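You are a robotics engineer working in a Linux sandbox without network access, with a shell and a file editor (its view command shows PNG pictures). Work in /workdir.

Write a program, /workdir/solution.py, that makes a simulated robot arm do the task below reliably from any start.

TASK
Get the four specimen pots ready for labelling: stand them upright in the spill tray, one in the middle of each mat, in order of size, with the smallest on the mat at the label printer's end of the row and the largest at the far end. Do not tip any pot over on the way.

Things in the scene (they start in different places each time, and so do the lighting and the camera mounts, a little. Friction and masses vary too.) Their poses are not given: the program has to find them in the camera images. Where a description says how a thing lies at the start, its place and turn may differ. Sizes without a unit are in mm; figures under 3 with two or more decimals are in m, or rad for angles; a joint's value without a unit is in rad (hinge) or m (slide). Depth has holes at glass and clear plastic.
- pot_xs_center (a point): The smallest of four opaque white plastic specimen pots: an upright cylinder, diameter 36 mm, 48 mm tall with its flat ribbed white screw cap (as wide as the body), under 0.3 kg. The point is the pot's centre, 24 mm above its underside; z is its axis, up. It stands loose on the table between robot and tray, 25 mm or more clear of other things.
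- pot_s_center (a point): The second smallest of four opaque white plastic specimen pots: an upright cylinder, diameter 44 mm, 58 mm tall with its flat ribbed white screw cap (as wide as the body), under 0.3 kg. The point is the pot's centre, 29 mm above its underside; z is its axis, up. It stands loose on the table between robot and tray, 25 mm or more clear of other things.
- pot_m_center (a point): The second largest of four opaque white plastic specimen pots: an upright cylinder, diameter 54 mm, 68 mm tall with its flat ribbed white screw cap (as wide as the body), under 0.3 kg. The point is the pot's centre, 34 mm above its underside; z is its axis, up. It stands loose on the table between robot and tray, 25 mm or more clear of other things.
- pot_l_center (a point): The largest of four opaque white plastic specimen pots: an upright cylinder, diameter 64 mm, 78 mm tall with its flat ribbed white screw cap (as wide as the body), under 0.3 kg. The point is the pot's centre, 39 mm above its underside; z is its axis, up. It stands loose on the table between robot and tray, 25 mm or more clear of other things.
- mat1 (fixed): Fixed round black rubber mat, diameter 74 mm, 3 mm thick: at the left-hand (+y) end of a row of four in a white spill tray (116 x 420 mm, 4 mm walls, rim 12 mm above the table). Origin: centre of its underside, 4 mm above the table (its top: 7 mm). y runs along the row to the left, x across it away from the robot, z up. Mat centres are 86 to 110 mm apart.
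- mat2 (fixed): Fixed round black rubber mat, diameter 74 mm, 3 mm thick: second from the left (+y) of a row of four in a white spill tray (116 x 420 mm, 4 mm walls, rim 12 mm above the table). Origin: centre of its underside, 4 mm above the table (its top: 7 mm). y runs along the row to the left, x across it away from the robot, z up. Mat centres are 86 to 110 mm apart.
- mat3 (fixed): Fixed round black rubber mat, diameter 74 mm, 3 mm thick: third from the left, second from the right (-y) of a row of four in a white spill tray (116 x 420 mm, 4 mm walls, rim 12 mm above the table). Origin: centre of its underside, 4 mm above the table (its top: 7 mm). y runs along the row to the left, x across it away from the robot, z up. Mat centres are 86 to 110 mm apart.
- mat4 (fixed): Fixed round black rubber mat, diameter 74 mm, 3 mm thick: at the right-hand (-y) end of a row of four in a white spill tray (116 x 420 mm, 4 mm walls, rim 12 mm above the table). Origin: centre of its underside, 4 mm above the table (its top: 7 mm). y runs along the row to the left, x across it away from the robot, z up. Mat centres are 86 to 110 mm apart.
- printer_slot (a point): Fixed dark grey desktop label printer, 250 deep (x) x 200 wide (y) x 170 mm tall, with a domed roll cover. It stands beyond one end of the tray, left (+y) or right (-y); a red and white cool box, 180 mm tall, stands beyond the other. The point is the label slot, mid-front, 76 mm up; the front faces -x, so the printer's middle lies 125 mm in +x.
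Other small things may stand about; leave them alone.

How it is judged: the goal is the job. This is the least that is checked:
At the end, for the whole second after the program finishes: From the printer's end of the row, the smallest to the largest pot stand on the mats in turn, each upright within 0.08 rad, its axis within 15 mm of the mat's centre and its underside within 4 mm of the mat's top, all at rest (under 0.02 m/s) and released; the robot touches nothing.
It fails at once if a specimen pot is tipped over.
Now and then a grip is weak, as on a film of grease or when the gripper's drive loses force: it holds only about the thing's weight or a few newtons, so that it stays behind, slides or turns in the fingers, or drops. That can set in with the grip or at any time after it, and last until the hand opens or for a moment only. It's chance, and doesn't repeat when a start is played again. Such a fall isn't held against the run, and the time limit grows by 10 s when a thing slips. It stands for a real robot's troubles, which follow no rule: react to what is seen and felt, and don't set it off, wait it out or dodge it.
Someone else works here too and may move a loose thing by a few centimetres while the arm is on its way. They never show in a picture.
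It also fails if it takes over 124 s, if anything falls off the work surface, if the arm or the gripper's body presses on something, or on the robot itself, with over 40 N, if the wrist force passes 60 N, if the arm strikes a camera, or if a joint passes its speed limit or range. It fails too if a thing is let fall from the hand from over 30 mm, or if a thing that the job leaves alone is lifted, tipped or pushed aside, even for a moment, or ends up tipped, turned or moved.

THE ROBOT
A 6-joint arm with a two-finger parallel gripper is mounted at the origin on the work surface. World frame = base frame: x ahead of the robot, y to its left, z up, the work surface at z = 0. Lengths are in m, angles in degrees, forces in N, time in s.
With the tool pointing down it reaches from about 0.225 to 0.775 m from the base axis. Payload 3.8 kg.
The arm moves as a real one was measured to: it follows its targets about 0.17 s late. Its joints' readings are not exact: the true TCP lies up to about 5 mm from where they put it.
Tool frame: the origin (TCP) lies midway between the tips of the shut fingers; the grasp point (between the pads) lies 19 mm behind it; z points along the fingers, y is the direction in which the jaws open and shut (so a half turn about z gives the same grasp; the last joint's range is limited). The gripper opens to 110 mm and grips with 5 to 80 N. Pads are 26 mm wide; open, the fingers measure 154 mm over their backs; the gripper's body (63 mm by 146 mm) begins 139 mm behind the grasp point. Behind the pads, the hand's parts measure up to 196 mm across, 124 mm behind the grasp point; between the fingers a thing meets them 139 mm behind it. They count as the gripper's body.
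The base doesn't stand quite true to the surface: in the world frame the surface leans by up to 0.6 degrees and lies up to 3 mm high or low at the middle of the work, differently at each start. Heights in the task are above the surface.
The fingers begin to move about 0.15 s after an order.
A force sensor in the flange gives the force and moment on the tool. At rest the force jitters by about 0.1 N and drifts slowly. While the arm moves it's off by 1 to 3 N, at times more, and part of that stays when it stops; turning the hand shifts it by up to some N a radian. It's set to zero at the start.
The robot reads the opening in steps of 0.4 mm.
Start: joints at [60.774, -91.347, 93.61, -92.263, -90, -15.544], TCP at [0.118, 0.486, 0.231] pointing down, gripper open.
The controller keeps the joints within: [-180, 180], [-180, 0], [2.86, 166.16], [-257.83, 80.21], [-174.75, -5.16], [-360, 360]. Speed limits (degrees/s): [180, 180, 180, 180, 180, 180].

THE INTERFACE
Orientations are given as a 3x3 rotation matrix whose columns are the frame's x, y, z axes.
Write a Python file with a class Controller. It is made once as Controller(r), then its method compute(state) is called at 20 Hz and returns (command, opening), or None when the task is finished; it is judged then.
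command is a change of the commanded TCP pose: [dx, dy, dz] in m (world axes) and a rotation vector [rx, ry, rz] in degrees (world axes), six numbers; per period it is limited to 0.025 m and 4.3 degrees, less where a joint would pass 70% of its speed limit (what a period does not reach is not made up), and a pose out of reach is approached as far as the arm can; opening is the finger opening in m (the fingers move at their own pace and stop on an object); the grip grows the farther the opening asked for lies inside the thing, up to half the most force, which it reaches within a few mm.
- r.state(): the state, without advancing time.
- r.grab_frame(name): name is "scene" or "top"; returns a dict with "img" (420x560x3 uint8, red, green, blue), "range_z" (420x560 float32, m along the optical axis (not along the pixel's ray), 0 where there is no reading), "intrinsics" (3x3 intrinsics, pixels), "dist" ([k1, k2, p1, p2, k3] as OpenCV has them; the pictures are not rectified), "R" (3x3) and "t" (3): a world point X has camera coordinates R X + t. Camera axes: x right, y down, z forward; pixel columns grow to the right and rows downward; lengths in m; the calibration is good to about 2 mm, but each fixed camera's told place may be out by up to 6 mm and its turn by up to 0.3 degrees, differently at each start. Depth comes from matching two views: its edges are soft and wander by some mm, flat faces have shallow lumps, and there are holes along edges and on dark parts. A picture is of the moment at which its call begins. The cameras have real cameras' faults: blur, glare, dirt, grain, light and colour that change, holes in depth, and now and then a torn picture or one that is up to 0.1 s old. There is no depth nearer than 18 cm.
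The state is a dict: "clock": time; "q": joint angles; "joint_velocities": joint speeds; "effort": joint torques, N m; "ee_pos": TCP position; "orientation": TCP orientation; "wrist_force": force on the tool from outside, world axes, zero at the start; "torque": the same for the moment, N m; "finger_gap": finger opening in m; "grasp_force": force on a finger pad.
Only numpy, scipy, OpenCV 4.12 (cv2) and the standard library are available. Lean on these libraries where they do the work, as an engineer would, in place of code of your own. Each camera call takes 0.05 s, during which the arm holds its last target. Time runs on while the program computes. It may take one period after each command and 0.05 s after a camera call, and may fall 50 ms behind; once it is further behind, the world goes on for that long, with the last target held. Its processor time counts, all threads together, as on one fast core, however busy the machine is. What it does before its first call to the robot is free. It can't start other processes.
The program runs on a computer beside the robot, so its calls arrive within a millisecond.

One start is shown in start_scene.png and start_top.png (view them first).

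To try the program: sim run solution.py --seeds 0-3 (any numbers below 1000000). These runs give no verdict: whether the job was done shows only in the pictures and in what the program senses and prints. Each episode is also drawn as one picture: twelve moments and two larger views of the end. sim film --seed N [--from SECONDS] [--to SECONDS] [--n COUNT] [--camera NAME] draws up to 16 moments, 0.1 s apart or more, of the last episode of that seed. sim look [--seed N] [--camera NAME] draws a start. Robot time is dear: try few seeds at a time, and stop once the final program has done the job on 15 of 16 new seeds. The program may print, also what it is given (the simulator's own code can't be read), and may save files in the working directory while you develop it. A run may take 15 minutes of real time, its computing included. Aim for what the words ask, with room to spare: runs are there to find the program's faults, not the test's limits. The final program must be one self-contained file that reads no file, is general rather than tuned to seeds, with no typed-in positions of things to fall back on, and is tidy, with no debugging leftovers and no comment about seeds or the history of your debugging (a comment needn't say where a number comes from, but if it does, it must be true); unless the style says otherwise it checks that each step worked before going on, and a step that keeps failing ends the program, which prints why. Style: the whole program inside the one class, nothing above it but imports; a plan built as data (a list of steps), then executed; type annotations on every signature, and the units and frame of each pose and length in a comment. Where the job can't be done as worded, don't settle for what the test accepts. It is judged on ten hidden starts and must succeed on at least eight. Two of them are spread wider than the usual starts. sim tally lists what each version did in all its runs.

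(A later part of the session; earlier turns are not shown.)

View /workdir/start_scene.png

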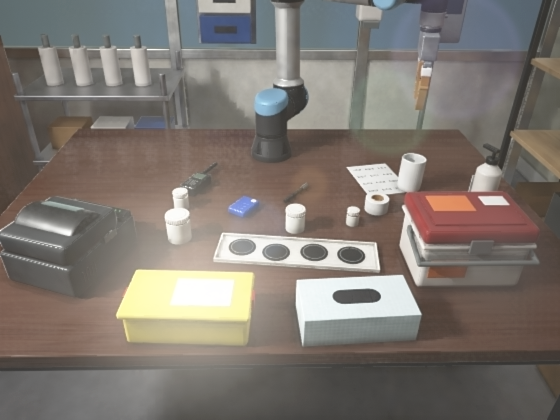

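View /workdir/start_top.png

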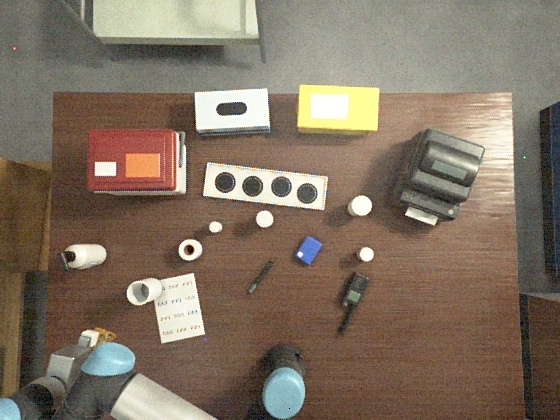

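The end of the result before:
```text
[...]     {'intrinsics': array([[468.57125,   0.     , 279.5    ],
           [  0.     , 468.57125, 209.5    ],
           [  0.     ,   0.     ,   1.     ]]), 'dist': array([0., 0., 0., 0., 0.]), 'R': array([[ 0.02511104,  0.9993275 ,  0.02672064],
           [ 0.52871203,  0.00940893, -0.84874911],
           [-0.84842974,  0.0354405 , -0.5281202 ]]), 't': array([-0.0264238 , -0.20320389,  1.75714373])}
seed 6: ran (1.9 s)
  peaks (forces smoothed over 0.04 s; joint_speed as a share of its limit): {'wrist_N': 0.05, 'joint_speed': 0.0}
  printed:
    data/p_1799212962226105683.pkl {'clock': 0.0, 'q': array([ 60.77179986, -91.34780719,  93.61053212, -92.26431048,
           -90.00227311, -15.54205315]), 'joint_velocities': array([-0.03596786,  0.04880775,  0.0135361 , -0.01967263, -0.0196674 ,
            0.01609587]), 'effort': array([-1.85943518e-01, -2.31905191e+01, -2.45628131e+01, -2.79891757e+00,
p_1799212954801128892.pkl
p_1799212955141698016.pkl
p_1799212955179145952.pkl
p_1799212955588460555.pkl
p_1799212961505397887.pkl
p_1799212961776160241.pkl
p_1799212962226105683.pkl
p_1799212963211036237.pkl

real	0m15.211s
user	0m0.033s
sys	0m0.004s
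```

```bash
cd /workdir; cat > ren.py <<'E'
import re,sys,os
E
cd data; i=0; mv p_1799212955588460555.pkl s0.pkl; mv p_1799212955179145952.pkl s1.pkl; mv p_1799212955141698016.pkl s2.pkl; mv p_1799212954801128892.pkl s3.pkl; mv p_1799212961505397887.pkl s4.pkl; mv p_1799212961776160241.pkl s5.pkl; mv p_1799212962226105683.pkl s6.pkl; mv p_*.pkl s7.pkl; cd ..
cat > v.py <<'E'
import pickle,numpy as np,cv2,sys
def cloud(f,z):
    v,u=np.mgrid[:420,:560].astype(np.float32)
    n=cv2.undistortPoints(np.stack([u,v],-1).reshape(-1,1,2),f['intrinsics'],f['dist']).reshape(420,560,2)
    P=np.dstack([n*z[...,None],z])
    return (P-f['t'])@f['R']
rows=[]
for s in sys.argv[1:]:
    fr,_=pickle.load(open(f'data/s{s}.pkl','rb'))
    for n,(a,b,c,d) in (('top',(140,300,130,430)),('scene',(140,300,130,430))):
        f=fr[n][0]
        z=f['range_z']; W=cloud(f,z)
        h=cv2.applyColorMap(np.clip((W[...,2]+.015)/.11*255,0,255).astype(np.uint8),cv2.COLORMAP_TURBO); h[z==0]=0
        im=np.mean([g['img'] for g in fr[n]],0).astype(np.uint8)[...,::-1]
        rows.append(cv2.resize(np.hstack([im[a:b,c:d],h[a:b,c:d]]),None,fx=3,fy=3,interpolation=cv2.INTER_NEAREST))
        Z=np.array([g['range_z'] for g in fr[n]]); ok=(Z>0).all(0)
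        print(s,n,'temporal sd',np.median(Z.std(0)[a:b,c:d][ok[a:b,c:d]]), -f['R'].T@f['t'])
cv2.imwrite('m.png',np.vstack(rows))
E
python3 v.py 0 5
```

View /workdir/m.png

```text
0 top temporal sd 0.0028857496 [0.43075834 0.0029771  1.21622036]
0 scene temporal sd 0.0032787535 [ 1.59257978 -0.01955711  0.77412887]
5 top temporal sd 0.0029228847 [0.42322213 0.02163351 1.22493876]
5 scene temporal sd 0.0032843396 [ 1.59891287 -0.03395609  0.75622004]
```

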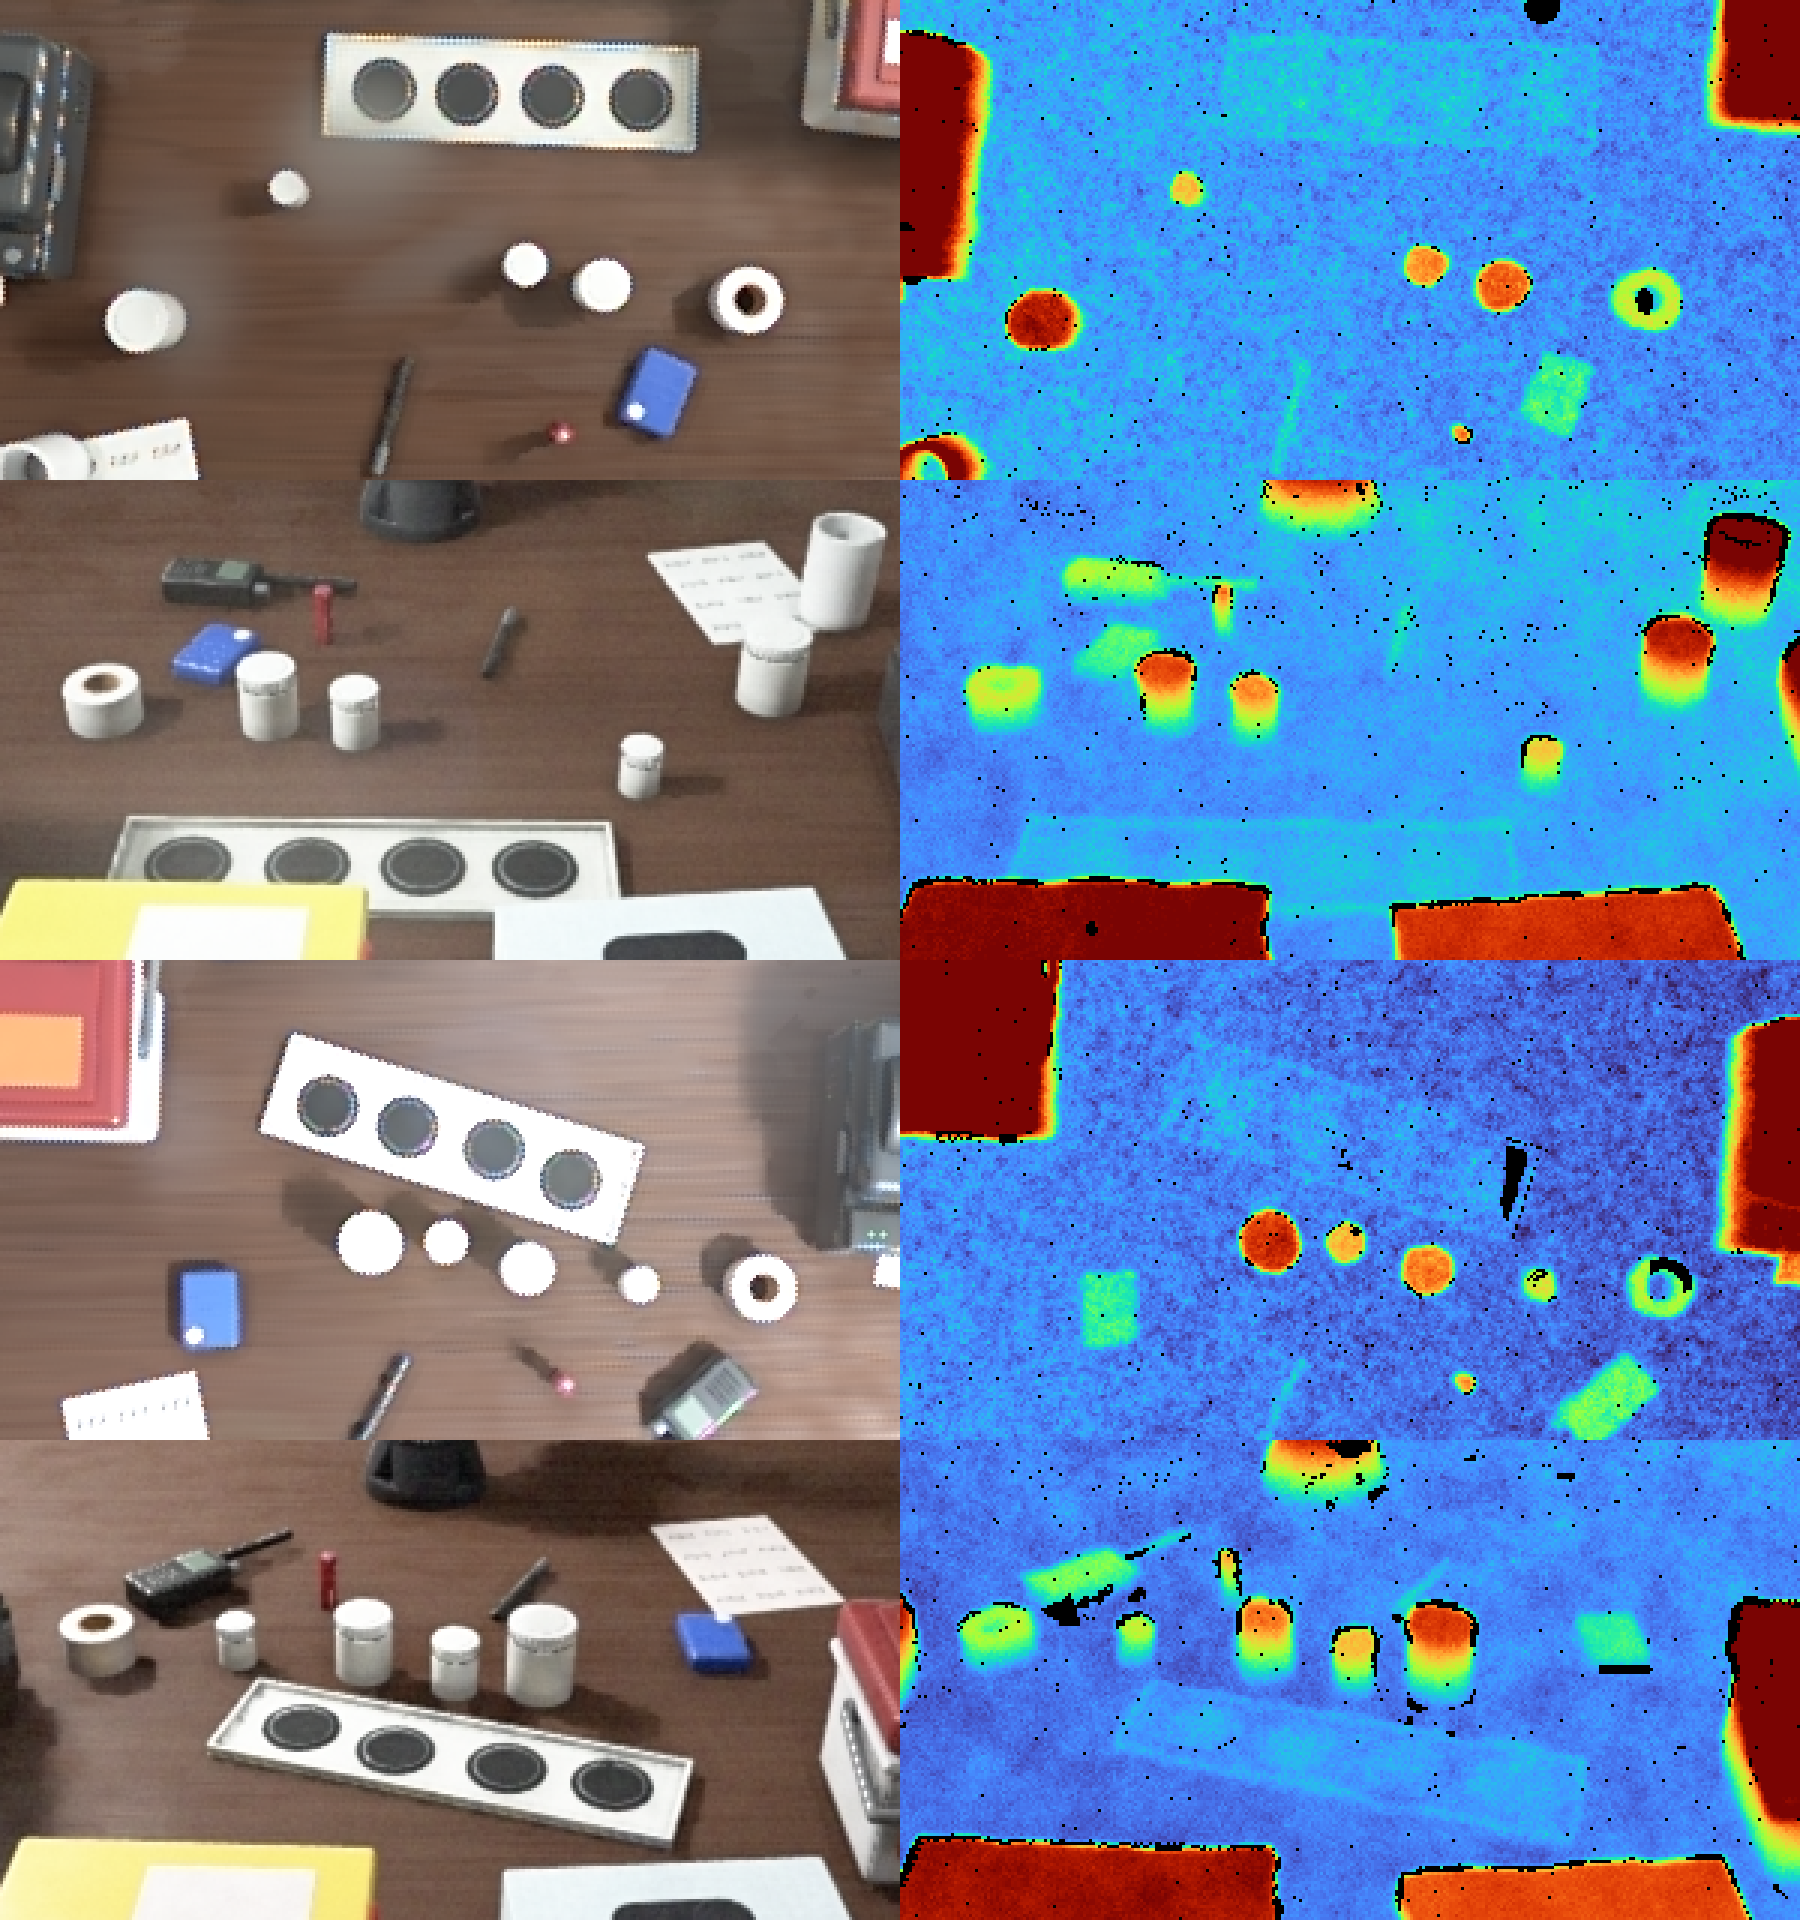

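```bash
cd /workdir; cat > probe2.py <<'E'
import numpy as np, pickle, time
from scipy.spatial.transform import Rotation as Rot
class Controller:
    def __init__(s,r):
        s.r=r; st=r.state(); s.p=np.array(st['ee_pos']); s.yaw=np.degrees(np.arctan2(st['orientation'][1,1],st['orientation'][0,1])); s.o=.11; s.g=s.run(); s.log=[]; s.shots=[]
    def compute(s,st):
        s.st=st; s.log.append((st,s.p.copy(),s.yaw,s.o))
        return next(s.g,None)
    def move(s,p,yaw,T):
        p0=s.p.copy(); y0=s.yaw; n=int(T*20)
        for i in range(1,n+1):
            t=i/n; a=t*t*(3-2*t)
            q=p0+a*(np.array(p)-p0); y=y0+a*(yaw-y0)
            d=np.r_[q-s.p,0,0,y-s.yaw]; s.p=q; s.yaw=y
            yield d,s.o
        for i in range(14): yield np.zeros(6),s.o
        print(p,yaw,(s.st['ee_pos']-s.p).round(4),s.st['q'].round(0),s.st['wrist_force'].round(1),s.st['finger_gap'])
    def shot(s):
        fr={n:[s.r.grab_frame(n) for i in range(4)] for n in ('top','scene')}
        s.shots.append((fr,s.r.state()))
    def run(s):
        s.shot()
        yield from s.move([.27,.0,.25],90,2.5); s.shot()
        yield from s.move([.48,.0,.13],90,2); s.shot()
        yield from s.move([.48,.0,.13],0,2); s.shot()
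        s.o=0.0
        yield from s.move([.48,.0,.13],0,1); s.shot()
        yield from s.move([.48,.0,.13],90,2); s.shot()
        s.o=0.08
        yield from s.move([.45,-.25,.13],90,2); s.shot()
        yield from s.move([.45,.25,.13],90,2.5); s.shot()
        name='data/h_%d.pkl'%time.time_ns(); print(name)
        pickle.dump((s.shots,s.log),open(name,'wb'))
E
sim run probe2.py --seeds 3,6
```

```text
seed 3: stopped at 22.10 s: the program stopped with an error, or used up its computing time (22.1 s)
  peaks (forces smoothed over 0.04 s; joint_speed as a share of its limit): {'wrist_N': 0.66, 'joint_speed': 0.38}; upsets: ['pot_xs was moved 25 mm at 5.7 s']
  printed:
    Traceback (most recent call last):
      File "/workdir/probe2.py", line 8, in compute
        return next(s.g,None)
      File "/workdir/probe2.py", line 33, in run
        pickle.dump((s.shots,s.log),open(name,'wb'))
        ~~~~~~~~~~~^^^^^^^^^^^^^^^^^^^^^^^^^^^^^^^^^
    OSError: [Errno 27] File too large
    [0.27, 0.0, 0.25] 90 [ 0. -0.  0.] [ -30. -126.  113.  -78.  -90.  -30.] [-0.1 -2.1 -0.7] 0.10992099999999999
    [0.48, 0.0, 0.13] 90 [ 0. -0.  0.] [ -16.  -92.  109. -107.  -90.  -16.] [-0.1 -2.   0.4] 0.10992099999999999
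    [0.48, 0.0, 0.13] 0 [ 0. -0. -0.] [ -16.  -92.  109. -107.  -90.   74.] [-2.6 -3.  -0.4] 0.10992099999999999
    [0.48, 0.0, 0.13] 0 [ 0.  0. -0.] [ -16.  -92.  109. -107.  -90.   74.] [-2.8 -3.  -0.5] 0.000383
    [0.48, 0.0, 0.13] 90 [ 0. -0.  0.] [ -16.  -92.  109. -107.  -90.  -16.] [-0.6 -2.  -0.5] 0.000383
    [0.45, -0.25, 0.13] 90 [ 0. -0. -0.] [ -44.  -87.  104. -107.  -90.  -44.] [ 0.4 -1.8 -0.6] 0.080047
    [0.45, 0.25, 0.13] 90 [0. 0. 0.] [  14.  -87.  104. -107.  -90.   14.] [ 0.4 -2.7 -0.2] 0.080047
    data/h_1799213081333902305.pkl
seed 6: stopped at 22.10 s: the program stopped with an error, or used up its computing time (22.1 s)
  peaks (forces smoothed over 0.04 s; joint_speed as a share of its limit): {'wrist_N': 0.67, 'joint_speed': 0.38}
  printed:
    Traceback (most recent call last):
      File "/workdir/probe2.py", line 8, in compute
        return next(s.g,None)
      File "/workdir/probe2.py", line 33, in run
        pickle.dump((s.shots,s.log),open(name,'wb'))
        ~~~~~~~~~~~^^^^^^^^^^^^^^^^^^^^^^^^^^^^^^^^^
    OSError: [Errno 27] File too large
    [0.27, 0.0, 0.25] 90 [-0.  0.  0.] [ -30. -126.  113.  -78.  -90.  -30.] [ 3.1 -5.1  0.1] 0.10992099999999999
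    [0.48, 0.0, 0.13] 90 [-0.  0. -0.] [ -16.  -92.  109. -107.  -90.  -16.] [ 2.4 -5.1 -0. ] 0.10992099999999999
    [0.48, 0.0, 0.13] 0 [-0.  0. -0.] [ -16.  -92.  109. -107.  -90.   74.] [ -2.7 -10.2   0.1] 0.10992099999999999
    [0.48, 0.0, 0.13] 0 [-0.  0. -0.] [ -16.  -92.  109. -107.  -90.   74.] [-3.3 -9.8 -0.1] 0.000383
    [0.48, 0.0, 0.13] 90 [-0. -0.  0.] [ -16.  -92.  109. -107.  -90.  -16.] [ 1.9 -5.1  0.6] 0.000383
    [0.45, -0.25, 0.13] 90 [-0.  0. -0.] [ -44.  -87.  104. -107.  -90.  -44.] [ 2.9 -4.9  0.1] 0.080047
    [0.45, 0.25, 0.13] 90 [-0. -0. -0.] [  14.  -87.  104. -107.  -90.   14.] [ 2.5 -5.7  0.3] 0.080047
    data/h_1799213083052482615.pkl
seed 3 drawn, picture: /workdir/pics/film_10_3.png
seed 6 drawn, picture: /workdir/pics/film_10_6.png
2 run
```

```bash
cd /workdir; ls -la data; cat > rec.py <<'E'
import pickle,glob
for fn,s in zip(sorted(glob.glob('data/h_*')),(3,6)):
    u=pickle._Unpickler(open(fn,'rb'))
    try: u.load()
    except Exception as e: pass
    shots=[v for v in u.memo.values() if isinstance(v,tuple) and len(v)==2 and isinstance(v[0],dict) and 'top' in v[0]]
    print(len(shots)); pickle.dump(shots,open(f'data/hand{s}.pkl','wb'))
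E
python3 rec.py
```

View /workdir/pics/film_10_3.png

```text
total 285480
drwxr-xr-x 2 agent agent     4096 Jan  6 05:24 .
drwxr-xr-x 4 agent agent     4096 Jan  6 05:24 ..
-rw-r--r-- 1 agent agent 67108864 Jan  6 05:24 h_1799213081333902305.pkl
-rw-r--r-- 1 agent agent 67108864 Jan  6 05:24 h_1799213083052482615.pkl
-rw-r--r-- 1 agent agent 19762996 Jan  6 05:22 s0.pkl
-rw-r--r-- 1 agent agent 19762996 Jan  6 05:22 s1.pkl
-rw-r--r-- 1 agent agent 19762996 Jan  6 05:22 s2.pkl
-rw-r--r-- 1 agent agent 19762996 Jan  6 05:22 s3.pkl
-rw-r--r-- 1 agent agent 19762996 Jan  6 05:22 s4.pkl
-rw-r--r-- 1 agent agent 19762996 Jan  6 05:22 s5.pkl
-rw-r--r-- 1 agent agent 19762996 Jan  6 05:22 s6.pkl
-rw-r--r-- 1 agent agent 19762996 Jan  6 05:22 s7.pkl
5
5
```

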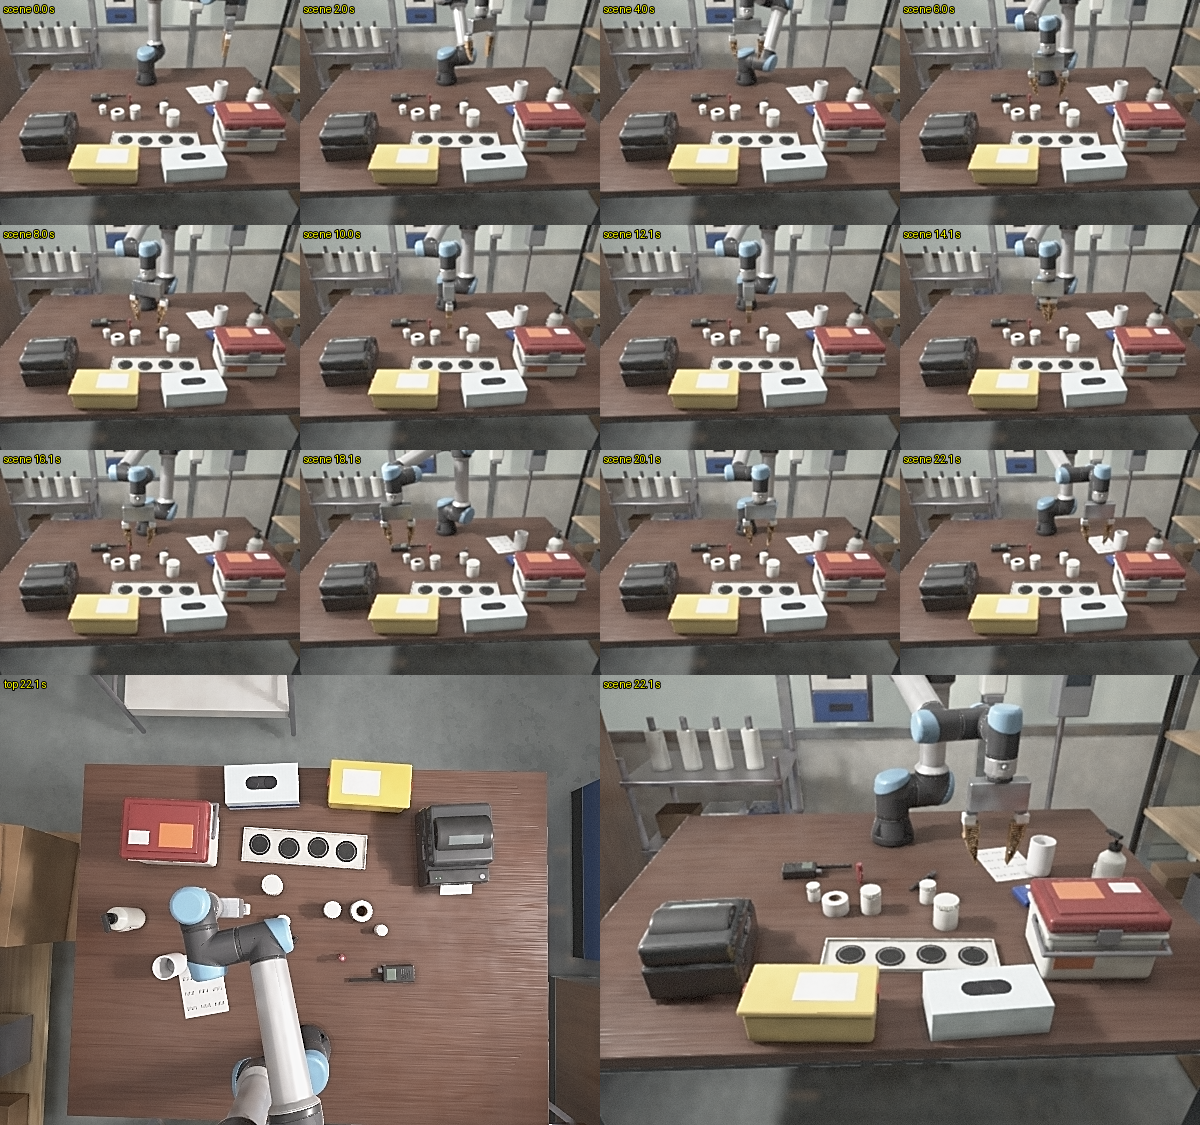

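```bash
cd /workdir; rm data/h_*; cat > v2.py <<'E'
import pickle,numpy as np,cv2,sys
def cloud(f,z):
    v,u=np.mgrid[:420,:560].astype(np.float32)
    n=cv2.undistortPoints(np.stack([u,v],-1).reshape(-1,1,2),f['intrinsics'],f['dist']).reshape(420,560,2)
    P=np.dstack([n*z[...,None],z])
    return (P-f['t'])@f['R']
rows=[];tops=[]
for s in (3,6):
    shots=pickle.load(open(f'data/hand{s}.pkl','rb'))
    r1=[];r2=[]
    for fr,st in shots[1:]:
        f=fr['scene'][0]; W=cloud(f,f['range_z'])
        im=np.mean([g['img'] for g in fr['scene']],0).astype(np.uint8)[...,::-1]
        h=cv2.applyColorMap(np.clip((W[...,0]-st['ee_pos'][0]+.1)/.2*255,0,255).astype(np.uint8),cv2.COLORMAP_TURBO); h[f['range_z']==0]=0
        c=f['intrinsics']@(f['R']@st['ee_pos']+f['t']); u,v=(c[:2]/c[2]).astype(int)
        im=im.copy(); im[v,u]=(0,255,0)
        v0=max(v-105,0)
        r1.append(np.hstack([im[v0:v0+120,u-45:u+45],h[v0:v0+120,u-45:u+45]]))
    rows.append(cv2.resize(np.hstack(r1),None,fx=2.7,fy=2.7,interpolation=cv2.INTER_NEAREST))
    tops+= [shots[1][0]['top'][0]['img'][...,::-1],shots[2][0]['top'][0]['img'][...,::-1]]
t=np.hstack(tops); t=cv2.resize(t,(rows[0].shape[1],int(420*rows[0].shape[1]/t.shape[1])))
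cv2.imwrite('m.png',np.vstack(rows+[t]))
E
python3 v2.py
```

View /workdir/m.png

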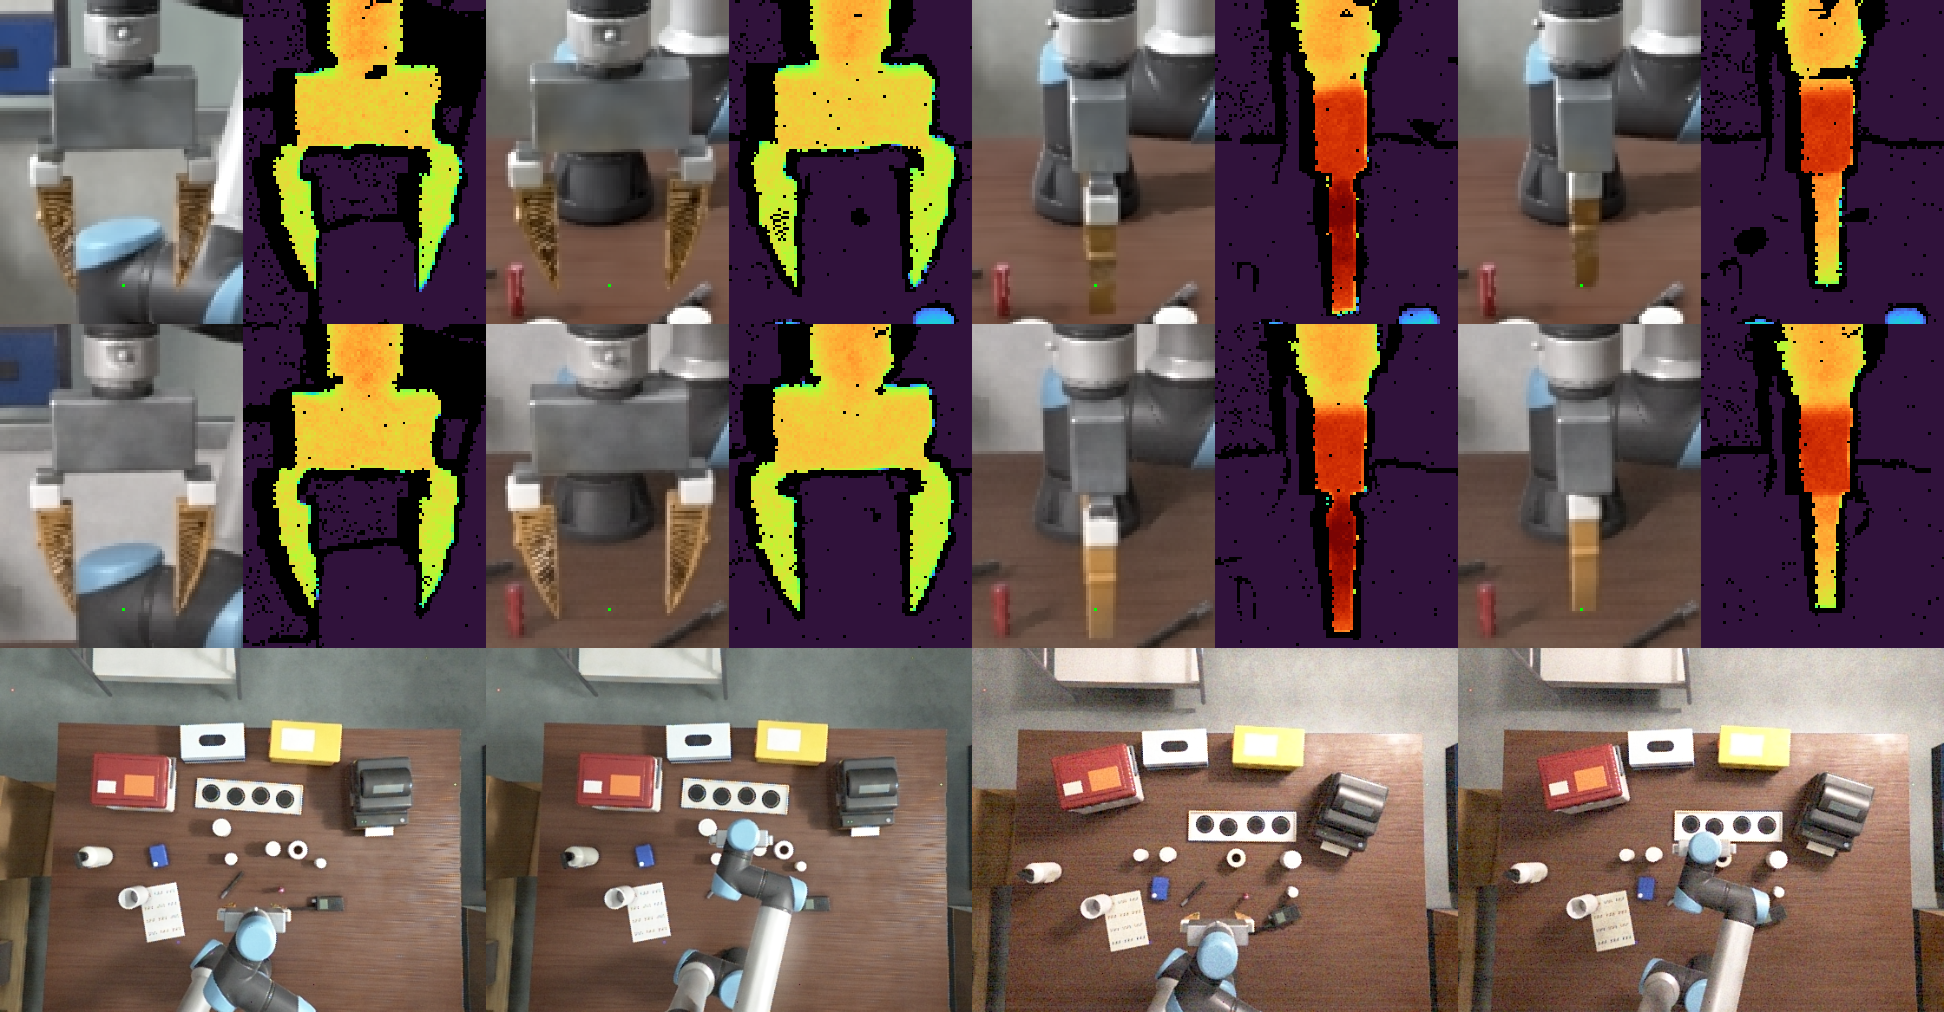

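```bash
cd /workdir; cat > proto.py <<'E'
import pickle,numpy as np,cv2,sys,time
from scipy.spatial.transform import Rotation as Rot
from scipy import ndimage as ni
np.set_printoptions(precision=1,suppress=True,linewidth=170)
POTS=[(.018,.048),(.022,.058),(.027,.068),(.032,.078)]
def fuse(fs):
    Z=np.sort(np.array([f['range_z'] for f in fs]),0); n=(Z>0).sum(0); N=len(fs)
    lo=np.take_along_axis(Z,np.clip(N-n+(n-1)//2,0,N-1)[None],0)[0]; hi=np.take_along_axis(Z,np.clip(N-n+n//2,0,N-1)[None],0)[0]
    z=np.where(n>=N/2,(lo+hi)/2,np.nan)
    return np.median([f['img'] for f in fs],0).astype(np.float32),z
class Cam:
    def __init__(s,fs):
        f=fs[0]; s.K,s.d=f['intrinsics'],f['dist']; s.R=f['R']; s.c=-f['R'].T@f['t']
        v,u=np.mgrid[:420,:560].astype(np.float32)
        n=cv2.undistortPoints(np.stack([u,v],-1).reshape(-1,1,2),s.K,s.d).reshape(420,560,2)
        s.n=np.dstack([n,np.ones((420,560))])
        s.img,s.z=fuse(fs); P=s.cloud(s.z).reshape(-1,3)[::5]
        P=P[(P[:,0]>.2)&(P[:,0]<.75)&(abs(P[:,1])<.5)&(abs(P[:,2])<.03)]
        A=np.c_[P[:,:2]-(.5,0),np.ones(len(P))]; k=np.array([0,0,np.median(P[:,2])])
        for tol in (.012,.007,.004,.004):
            m=abs(A@k-P[:,2])<tol; k=np.linalg.lstsq(A[m],P[m,2],rcond=None)[0]
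        s.k=k
        L=Rot.from_rotvec([-k[1],k[0],0]).as_matrix(); piv=np.array([.5,0,0])
        s.c=L@(s.c-piv-(0,0,k[2]))+piv; s.R=s.R@L.T
    def cloud(s,z): return (s.n*z[...,None])@s.R+s.c
    def plane(s,h):
        d=s.n@s.R; return (s.c+d*((h-s.c[2])/d[...,2])[...,None])[...,:2]
def pots(c):
    P=c.cloud(c.z); H=np.nan_to_num(P[...,2]); out=[]
    lab,n=ni.label((H>.03)&(P[...,0]>.2)&(P[...,0]<.8)&(abs(P[...,1])<.55))
    for i,sl in enumerate(ni.find_objects(lab)):
        m=lab==i+1
        if not 30<m.sum()<900: continue
        h=np.percentile(H[m],70); top=ni.binary_fill_holes(m&(H>h-.008)); half=m&(H>h/2)
        h=np.median(H[top])
        xy=c.plane(h)[top].mean(0); px=(c.c[2]-h)/c.K[0,0]
        xy2=c.plane(h*.75)[ni.binary_fill_holes(half)].mean(0)
        g=c.img.min(2); near=ni.binary_dilation(m,iterations=4); t=(np.median(g[top])+np.median(g[near&~ni.binary_dilation(m,iterations=3)]))/2
        w=near&(g>t*.85); xc=c.plane(h/2)[w].mean(0)
        out.append((h,xy,2*np.sqrt(top.sum()/np.pi)*px,xy2,xc,np.median(c.img[top],0),np.isnan(c.z[top]).mean(),np.std(H[top])))
    return sorted(out,key=lambda a:a[0])
def side(c,xy,r,h):
    P=c.cloud(c.z).reshape(-1,3); u=c.c[:2]-xy; u/=np.linalg.norm(u); v=np.array([-u[1],u[0]])
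    P=P[(P[:,2]>.015)&(P[:,2]<h+.008)]; x0=xy
    for i in range(4):
        Q=P[np.linalg.norm(P[:,:2]-xy,axis=1)<r+.012]; a=(Q[:,:2]-xy)@u; b=(Q[:,:2]-xy)@v
        w=(Q[:,2]<h-.012)&(abs(b)<.6*r)&(a>0)
        if w.sum()<5: return np.full(2,np.nan),0
        xy=xy+v*b.mean()+u*np.median(a[w]-np.sqrt(r*r-b[w]**2))
    return xy,len(Q)/(2*r*(h-.015)*.84+np.pi*r*r*.54)*(np.linalg.norm(c.c-np.r_[xy,h])/c.K[0,0])**2
if __name__=='__main__':
  for s in range(8):
    fr,_=pickle.load(open(f'data/s{s}.pkl','rb'))
    T,S=Cam(fr['top']),Cam(fr['scene']); print(s,'planes',T.k*1e3,S.k*1e3)
    for h,xy,d,xy2,xc,col,holes,sd in pots(T):
        r,hh=min(POTS,key=lambda p:abs(p[1]-h)); sx,vis=side(S,xy2,r,hh)
        print('  h %.1f d %.1f'%(h*1e3,d*1e3),xy*1e3,'top-col',(xy-xc)*1e3,'half-col',(xy2-xc)*1e3,'scene-col',(sx-xc)*1e3,'vis %.2f'%vis,col,'%.2f %.1f'%(holes,sd*1e3))
  for s in (3,6):
    sh=pickle.load(open(f'data/hand{s}.pkl','rb')); S=Cam(sh[0][0]['scene'])
    for fr,st in sh[1:]:
        P=S.cloud(fuse(fr['scene'])[1]).reshape(-1,3)-st['ee_pos']
        hw,hd=(.073,.0315) if abs(st['orientation'][1,1])>.7 else (.0315,.073)
        m=(abs(P[:,0]-hd)<.02)&(abs(P[:,1])<hw+.025)&(P[:,2]>.175)&(P[:,2]<.215)
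        f=(abs(P[:,0])<.035)&(abs(P[:,1])<.13)&(P[:,2]>.02)&(P[:,2]<.13)
        Q=P[m]; k=(abs(P[:,0]-hd)<.015)&(abs(P[:,1])<hw*.7)&(P[:,2]>.14)&(P[:,2]<.26)
        print(s,st['ee_pos']*1e3,'x',round((np.median(Q[:,0])-hd)*1e3,1),'y',round(Q[:,1].mean()*1e3,1),np.percentile(Q[:,1],[2,98])*1e3,'fing',P[f][:,:2].mean(0)*1e3 if f.any() else '',len(Q),'zlow',np.percentile(P[k][:,2],1)*1e3)
E
python3 proto.py
```

```text
0 planes [0.8 6.9 7.1] [-0.8  8.4  7.5]
  h 33.6 d 63.3 [ 215.3 -226.5] top-col [6.3 9.6] half-col [4.7 7.9] scene-col [-13.  -2.] vis 1.21 [82.  82.8 80. ] 0.00 1.9
  h 38.8 d 66.1 [ 450.3 -307.7] top-col [0.1 6.2] half-col [-0.   3.2] scene-col [3.1 6.6] vis 1.57 [255. 255. 250.] 0.01 14.0
  h 46.6 d 30.4 [573.4 193. ] top-col [-4.4 -0.3] half-col [-2.8  1.1] scene-col [-17.1   1.9] vis 0.87 [232.  233.5 227. ] 0.00 2.6
  h 57.7 d 37.7 [489.  -64.9] top-col [-1.7  2.7] half-col [-1.3  1.8] scene-col [-15.2   0.9] vis 0.93 [252. 254. 251.] 0.00 2.6
  h 67.1 d 49.0 [ 465.5 -146.5] top-col [-1.5  5.4] half-col [-0.9  3.2] scene-col [-16.6   0.7] vis 0.89 [253. 254. 251.] 0.00 2.2
  h 77.3 d 58.7 [432.5 340.2] top-col [-0.2 -5.8] half-col [-0.2 -2.6] scene-col [-15.    1.2] vis 0.99 [236.5 239.  234. ] 0.00 2.6
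  h 81.0 d 83.0 [272.1 455.6] top-col [ 3.6 -2.8] half-col [ 2.9 -0.3] scene-col [-3.1 -8.6] vis 1.00 [203. 204. 202.] 0.00 32.1
  h 86.6 d 32.8 [ 796.8 -244.4] top-col [-20.3   8.6] half-col [-16.5   4.7] scene-col [nan nan] vis 0.00 [247.5 240.  146. ] 0.00 4.3
  h 376.1 d 31.8 [209.6 465.5] top-col [ 48.8 -91.1] half-col [ 29.5 -53.4] scene-col [nan nan] vis 0.00 [163.  169.5 169.5] 0.00 5.9
1 planes [-10.    4.8  -5.6] [-7.6  3.  -3.1]
  h 33.2 d 60.0 [ 223.  -218.9] top-col [10.2  7.5] half-col [8.9 5.8] scene-col [ 9.  13.8] vis 1.00 [137.5 143.  136.5] 0.00 1.5
  h 39.2 d 68.0 [366.2 268.3] top-col [ 1.5 -3.6] half-col [ 1.1 -1.6] scene-col [-20.2  -3.1] vis 0.50 [255. 255. 251.] 0.00 13.9
  h 48.3 d 31.4 [ 382.4 -248.3] top-col [2.2 5.5] half-col [1.9 3.5] scene-col [ 6.7 -6. ] vis 0.94 [255. 255. 255.] 0.00 2.9
  h 57.3 d 37.6 [425.1 -16. ] top-col [0.2 0.7] half-col [0.4 0.1] scene-col [ 6.  -8.2] vis 0.93 [255. 255. 255.] 0.00 2.1
  h 60.1 d 14.4 [300.5 -95.7] top-col [8.1 5.2] half-col [6.7 4.1] scene-col [-4.7 -6.8] vis 0.28 [255. 238. 245.] 0.00 3.2
  h 64.0 d 33.6 [797.6 247.9] top-col [-10.1   7.6] half-col [-8.8  2.6] scene-col [nan nan] vis 0.00 [253. 255. 255.] 0.00 6.1
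  h 66.3 d 50.6 [443.3 344.8] top-col [ 2.2 -5.2] half-col [ 2.3 -2.1] scene-col [  6.8 -13.5] vis 0.91 [254.  255.  251.5] 0.00 2.3
  h 78.3 d 56.5 [ 425.8 -110.3] top-col [0.8 3.6] half-col [1.2 1.6] scene-col [ 9.3 -4.3] vis 0.93 [255. 255. 255.] 0.00 2.3
  h 79.2 d 83.2 [259.8 466.5] top-col [ 4.8 -1.8] half-col [ 4.4 -0.2] scene-col [21.4 -0.9] vis 0.45 [234.  236.5 233. ] 0.02 33.3
  h 89.0 d 56.0 [ 795.3 -189.9] top-col [-12.9 -10.4] half-col [-9.1 -6.7] scene-col [nan nan] vis 0.00 [255. 255. 213.] 0.00 3.4
  h 372.8 d 16.6 [202.7 475.2] top-col [ 48.2 -90.4] half-col [ 27.6 -47.1] scene-col [nan nan] vis 0.00 [217.5 214.5 203. ] 0.00 3.0
2 planes [7.  7.5 5. ] [ 5.1 12.  -2.1]
  h 33.5 d 76.8 [ 313.3 -203.1] top-col [ 3.  10.4] half-col [2.1 8.7] scene-col [-1.3 17.4] vis 0.89 [98.5 96.  82. ] 0.00 1.7
  h 38.4 d 67.2 [437.5 319.4] top-col [-0.1 -0.7] half-col [-0.2  1.5] scene-col [9.1 0.7] vis 1.48 [252.5 247.5 227.8] 0.00 13.7
  h 46.4 d 31.3 [ 521.2 -174.9] top-col [-2.1  5.4] half-col [-0.9  3.1] scene-col [-7.3  8. ] vis 0.94 [255. 255. 247.] 0.00 2.8
  h 57.5 d 36.9 [ 428.  -183.2] top-col [-0.2  7.9] half-col [0.1 6. ] scene-col [-5.8  8.2] vis 0.96 [255.  255.  248.5] 0.00 2.7
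  h 67.3 d 47.0 [557.3 181.9] top-col [-2.1 -2.1] half-col [-0.6 -0.1] scene-col [-8.1  1.8] vis 0.95 [254.  253.  241.5] 0.00 2.3
  h 76.8 d 60.6 [ 378.4 -439.1] top-col [ 0.6 20.1] half-col [ 1.1 16.3] scene-col [nan nan] vis 0.00 [255. 255. 254.] 0.00 2.3
  h 85.0 d 21.7 [ 797.8 -269.8] top-col [-19.1  12.3] half-col [-14.2   8.6] scene-col [nan nan] vis 0.00 [248.8 228.8 110.5] 0.00 3.5
  h 130.9 d 42.2 [371.1 542.3] top-col [  2.2 -11.4] half-col [ 1.3 -8.2] scene-col [ 0.4 11.7] vis 0.37 [255.  254.  243.5] 0.00 7.3
  h 381.6 d 32.4 [210.5 464.5] top-col [ 48.8 -85.2] half-col [ 30.3 -49.9] scene-col [nan nan] vis 0.00 [168.  160.5 148. ] 0.00 6.1
3 planes [11.7 -0.5  0.1] [16.7  1.4 -1.5]
  h 34.3 d 80.1 [ 255.5 -292. ] top-col [ 2.7 10.4] half-col [1.4 8.2] scene-col [16.   8.1] vis 1.26 [88. 89. 86.] 0.00 1.9
  h 38.6 d 64.2 [ 458.2 -170.4] top-col [-0.2  3.3] half-col [-0.   1.7] scene-col [-26.9   1.3] vis 0.66 [255.  255.  253.2] 0.00 14.5
  h 48.0 d 32.1 [ 408.8 -256.5] top-col [-0.5  7. ] half-col [-1.5  4.7] scene-col [2.3 7.5] vis 0.85 [255.  255.  253.5] 0.00 2.7
  h 57.6 d 38.5 [417.2  86. ] top-col [ 0.1 -0.2] half-col [0.1 0.1] scene-col [2.7 2.2] vis 0.93 [252.5 253.  248. ] 0.00 2.7
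  h 60.8 d 27.3 [798.8 237.3] top-col [-10.3   3.2] half-col [-9.4 -0.5] scene-col [nan nan] vis 0.00 [178.5 190.  195. ] 0.00 6.6
  h 67.0 d 46.6 [459.6 -70.6] top-col [-1.   5.2] half-col [-0.7  3.9] scene-col [3.7 5.5] vis 0.92 [254. 254. 251.] 0.00 2.1
  h 77.8 d 56.6 [535.4 123.2] top-col [-2.6 -1.5] half-col [-1.6 -0.2] scene-col [-0.1  2.1] vis 0.89 [251. 252. 248.] 0.00 2.3
  h 80.2 d 81.2 [264.5 450.2] top-col [ 2.4 -1.2] half-col [ 1.7 -0. ] scene-col [14.1 -7.1] vis 1.00 [210.5 211.  208.5] 0.01 33.1
  h 86.6 d 41.9 [ 796.9 -230.7] top-col [-19.5   5.3] half-col [-16.1   4. ] scene-col [nan nan] vis 0.00 [255. 239. 130.] 0.00 4.1
  h 383.5 d 29.3 [207.7 460.9] top-col [ 52.6 -91. ] half-col [ 32.3 -53.3] scene-col [nan nan] vis 0.00 [174.2 180.8 183.5] 0.00 6.5
4 planes [-5.6 -1.5  1.1] [-5.7 -1.2  9.6]
  h 34.0 d 68.2 [ 219.1 -235.3] top-col [7.2 6.7] half-col [5.9 5. ] scene-col [10.5 13.5] vis 1.19 [102.   97.   86.8] 0.00 1.8
  h 39.2 d 65.2 [480.6 100.7] top-col [-2.1  0.1] half-col [-1.5  0.5] scene-col [nan nan] vis 0.00 [255.  253.  238.5] 0.00 14.2
  h 47.5 d 30.3 [479.8 242.6] top-col [ 0.2 -3.6] half-col [ 0.6 -2.1] scene-col [ 0.9 -1.7] vis 0.86 [254.5 253.5 240.5] 0.00 2.6
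  h 54.0 d 16.7 [ 298.4 -103.4] top-col [2.  5.7] half-col [1.1 3.7] scene-col [-12.6   0.5] vis 0.31 [189. 131. 122.] 0.00 5.3
  h 57.7 d 38.5 [ 344.3 -267. ] top-col [1.3 8. ] half-col [0.7 5.6] scene-col [4.3 3.9] vis 0.95 [255.  255.  245.5] 0.00 2.4
  h 67.8 d 45.8 [437.1 -68.2] top-col [0.2 2.7] half-col [0.2 2. ] scene-col [-0.3 -0.2] vis 0.96 [254.  253.5 242.5] 0.00 2.6
  h 68.5 d 36.5 [796.5 226.3] top-col [-12.7   4.2] half-col [-11.3   1.9] scene-col [nan nan] vis 0.00 [190.2 193.2 186. ] 0.00 4.7
  h 77.5 d 59.4 [ 467.6 -309.3] top-col [-2.2 13.6] half-col [-2.1 10.5] scene-col [2.9 8.7] vis 1.03 [255. 255. 249.] 0.00 2.5
  h 81.4 d 81.3 [264.6 456.1] top-col [ 3.9 -0.5] half-col [2.9 1. ] scene-col [  9.2 -12.4] vis 0.94 [226.5 221.2 203.8] 0.02 32.9
  h 87.5 d 60.8 [ 793.5 -209.4] top-col [-22.1 -13.9] half-col [-18.7  -8.7] scene-col [nan nan] vis 0.00 [250.5 227.  112.5] 0.00 3.1
  h 149.2 d 51.9 [408.8 542.5] top-col [-4.1 -1.8] half-col [-2.4 -1.2] scene-col [1.9 6.8] vis 0.74 [241.5 231.  214. ] 0.00 23.5
  h 371.1 d 22.9 [204.1 464.9] top-col [ 47.  -90.6] half-col [ 29.3 -53.1] scene-col [nan nan] vis 0.00 [223.  220.8 198.8] 0.00 5.5
5 planes [-0.2  9.6  0.6] [-2.  7.  2.]
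  h 33.3 d 76.8 [ 280.3 -261.3] top-col [ 3.6 11. ] half-col [2.6 8.9] scene-col [ 3.8 22.5] vis 1.08 [156. 167. 171.] 0.00 1.6
  h 38.7 d 64.4 [ 403.5 -323. ] top-col [1.  7.3] half-col [0.4 4.5] scene-col [nan nan] vis 0.00 [255. 255. 255.] 0.01 14.2
  h 47.8 d 29.9 [ 409.1 -186.8] top-col [0.9 5.2] half-col [1.3 2.8] scene-col [ 2.5 -3.4] vis 0.85 [255. 255. 255.] 0.00 2.4
  h 57.2 d 38.4 [458.5  24. ] top-col [-0.3  0.3] half-col [0.1 0. ] scene-col [ 2.4 -5. ] vis 0.80 [255. 255. 255.] 0.00 2.5
  h 58.9 d 15.6 [ 304.6 -101.7] top-col [ 4.8 11. ] half-col [3.5 8.9] scene-col [-14.5   1.4] vis 0.35 [227.  175.5 187. ] 0.00 4.4
  h 66.9 d 31.4 [798.  231.3] top-col [-11.1   2.9] half-col [-10.1   1.7] scene-col [nan nan] vis 0.00 [252. 255. 255.] 0.00 4.7
  h 67.2 d 47.4 [427.2 -63.3] top-col [-0.9  3.1] half-col [-0.2  2.4] scene-col [ 3.  -1.4] vis 0.89 [255. 255. 255.] 0.00 2.6
  h 78.5 d 57.8 [458.8 105. ] top-col [ 0. -2.] half-col [ 0.9 -0.5] scene-col [-0.7 -6.6] vis 0.91 [255. 255. 255.] 0.00 2.2
  h 88.3 d 50.2 [ 794.8 -214.2] top-col [-12.6  -3.9] half-col [-8.7 -5.8] scene-col [nan nan] vis 0.00 [255. 255. 217.] 0.01 7.0
  h 115.0 d 31.5 [359.8 545.9] top-col [  2.8 -12.8] half-col [ 1.2 -9.7] scene-col [-26.1  -4.9] vis 0.23 [255. 255. 255.] 0.00 10.3
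  h 372.0 d 28.3 [206.5 468. ] top-col [ 48.1 -88.3] half-col [ 29.7 -52.7] scene-col [nan nan] vis 0.00 [169. 180. 189.] 0.00 6.6
6 planes [-6.3 -2.9  5. ] [-4.   1.1  4.7]
  h 34.0 d 80.5 [ 235.  -259.7] top-col [0.5 8.3] half-col [-1.1  6.4] scene-col [2.5 8.9] vis 0.72 [82.  76.  72.5] 0.00 1.9
  h 38.2 d 66.2 [445.1 -68. ] top-col [-1.6  3.2] half-col [-1.7  2.9] scene-col [-22.2   2.3] vis 0.56 [255.  250.  231.5] 0.01 15.8
  h 46.7 d 33.4 [ 321.8 -282.6] top-col [2.5 5.5] half-col [1.1 3.1] scene-col [nan nan] vis 0.00 [255. 255. 251.] 0.00 2.4
  h 55.7 d 12.2 [800.4 148.2] top-col [-12.6  -5.5] half-col [-12.2  -5.9] scene-col [nan nan] vis 0.00 [124.  117.5 127. ] 0.00 4.6
  h 56.6 d 40.5 [453.  292.8] top-col [-0.4 -4. ] half-col [ 0.1 -1. ] scene-col [ 7.  -1.1] vis 0.97 [255.  250.5 244.5] 0.00 2.4
  h 61.1 d 14.2 [ 303.8 -106.8] top-col [4.4 6.2] half-col [2.1 5.2] scene-col [-7.2  6. ] vis 0.34 [212.  143.5 142. ] 0.00 4.0
  h 68.1 d 47.3 [454.6 189.8] top-col [-2.2 -2.6] half-col [-1.4 -0.5] scene-col [ 5.3 -0.4] vis 0.95 [255. 253. 247.] 0.00 2.5
  h 70.4 d 33.0 [797.4 226. ] top-col [-14.9 -10. ] half-col [-13.9  -9.3] scene-col [nan nan] vis 0.00 [221.2 208.2 201.8] 0.00 4.7
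  h 76.9 d 60.4 [ 443.3 -270.4] top-col [ 0.  11.3] half-col [-0.2  7.9] scene-col [6.2 8.2] vis 0.97 [255.  255.  254.5] 0.00 2.3
  h 82.0 d 83.3 [261.3 450.6] top-col [ 2.9 -1.6] half-col [1.9 0.8] scene-col [16.5 -7.2] vis 0.96 [219.8 203.5 197.8] 0.01 32.2
  h 87.3 d 48.1 [ 795.6 -215.9] top-col [-20.5   7.4] half-col [-16.9   7.4] scene-col [nan nan] vis 0.00 [255.  246.2 141. ] 0.00 3.6
  h 368.4 d 19.5 [203.2 460.4] top-col [ 54.9 -92.4] half-col [ 32.  -50.1] scene-col [nan nan] vis 0.00 [245.  236.  227.2] 0.00 3.8
7 planes [10.   7.3  0. ] [2.8 8.7 6.5]
  h 33.1 d 80.3 [ 279.7 -232.7] top-col [2.1 9. ] half-col [1.2 7.3] scene-col [ 0.2 23.5] vis 0.93 [89.  86.  75.5] 0.00 1.6
  h 38.1 d 65.8 [426.8 226.4] top-col [-0.  -1.4] half-col [0.2 0.2] scene-col [-26.1   7.6] vis 0.68 [255.  250.8 234.2] 0.00 14.9
  h 45.8 d 32.3 [516.  327.9] top-col [-0.6 -2.9] half-col [-0.1  0.2] scene-col [-1.5  4.1] vis 0.94 [247.5 245.  229.5] 0.00 2.5
  h 56.8 d 40.8 [ 393.  -295.7] top-col [1.  8.9] half-col [0.9 5.9] scene-col [nan nan] vis 0.00 [255.  254.8 246.5] 0.00 2.3
  h 65.9 d 34.3 [797.6 235.3] top-col [-12.    9.7] half-col [-10.5   2.3] scene-col [nan nan] vis 0.00 [166.5 165.  156.5] 0.00 6.0
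  h 67.5 d 48.3 [ 407.5 -183.7] top-col [-0.5  7.9] half-col [-0.5  4.9] scene-col [-1.9 12.3] vis 0.93 [255. 255. 247.] 0.00 2.8
  h 77.2 d 80.4 [262.8 455.2] top-col [ 3.  -0.3] half-col [1.9 1.3] scene-col [14.7 -7.3] vis 0.92 [200.8 191.8 177.8] 0.04 33.4
  h 79.0 d 55.8 [448.1 -61.7] top-col [-0.9  4.6] half-col [-0.9  3.3] scene-col [-1.5  8.2] vis 0.92 [253.  252.  241.5] 0.00 2.1
  h 83.3 d 20.9 [ 797.9 -115.6] top-col [-21.6   3.3] half-col [-17.3  -0.2] scene-col [nan nan] vis 0.00 [221.2 199.5  97. ] 0.00 3.9
  h 87.6 d 41.6 [ 795.5 -236.5] top-col [-21.    2.3] half-col [-16.9   2.3] scene-col [nan nan] vis 0.00 [255.  249.  129.5] 0.00 3.1
  h 372.0 d 24.6 [204.7 463.8] top-col [ 47.7 -93.8] half-col [ 29.  -54.5] scene-col [nan nan] vis 0.00 [200.5 197.5 179.5] 0.00 6.0
3 [270.  -0. 250.] x 2.3 y -1.0 [-66.8  66.7] fing [15.3  3.9] 784 zlow 164.91900474299226
3 [480.   0. 130.] x 0.1 y 0.7 [-67.5  69.6] fing [14.5  2.3] 862 zlow 160.47853237120862
3 [480.   0. 130.] x 7.3 y 1.3 [-20.6  23. ] fing [9.3 9.3] 305 zlow 150.74252635332215
3 [480.   0. 130.] x 7.1 y 0.8 [-20.7  23. ] fing [26.   3.8] 300 zlow 150.05815794515567
6 [270.  -0. 250.] x -5.8 y -1.7 [-68.7  65. ] fing [10.6  1. ] 791 zlow 157.8767904983756
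6 [480.   0. 130.] x -4.9 y -2.5 [-69.2  65. ] fing [10.9 -0.4] 870 zlow 160.33151629176814
6 [480.  -0. 130.] x 1.8 y -1.3 [-23.   19.9] fing [-0.8  1.1] 294 zlow 144.0602769505599
6 [480.   0. 130.] x 1.4 y -1.5 [-23.2  19.7] fing [23.6  1.4] 291 zlow 152.0294195397754
```

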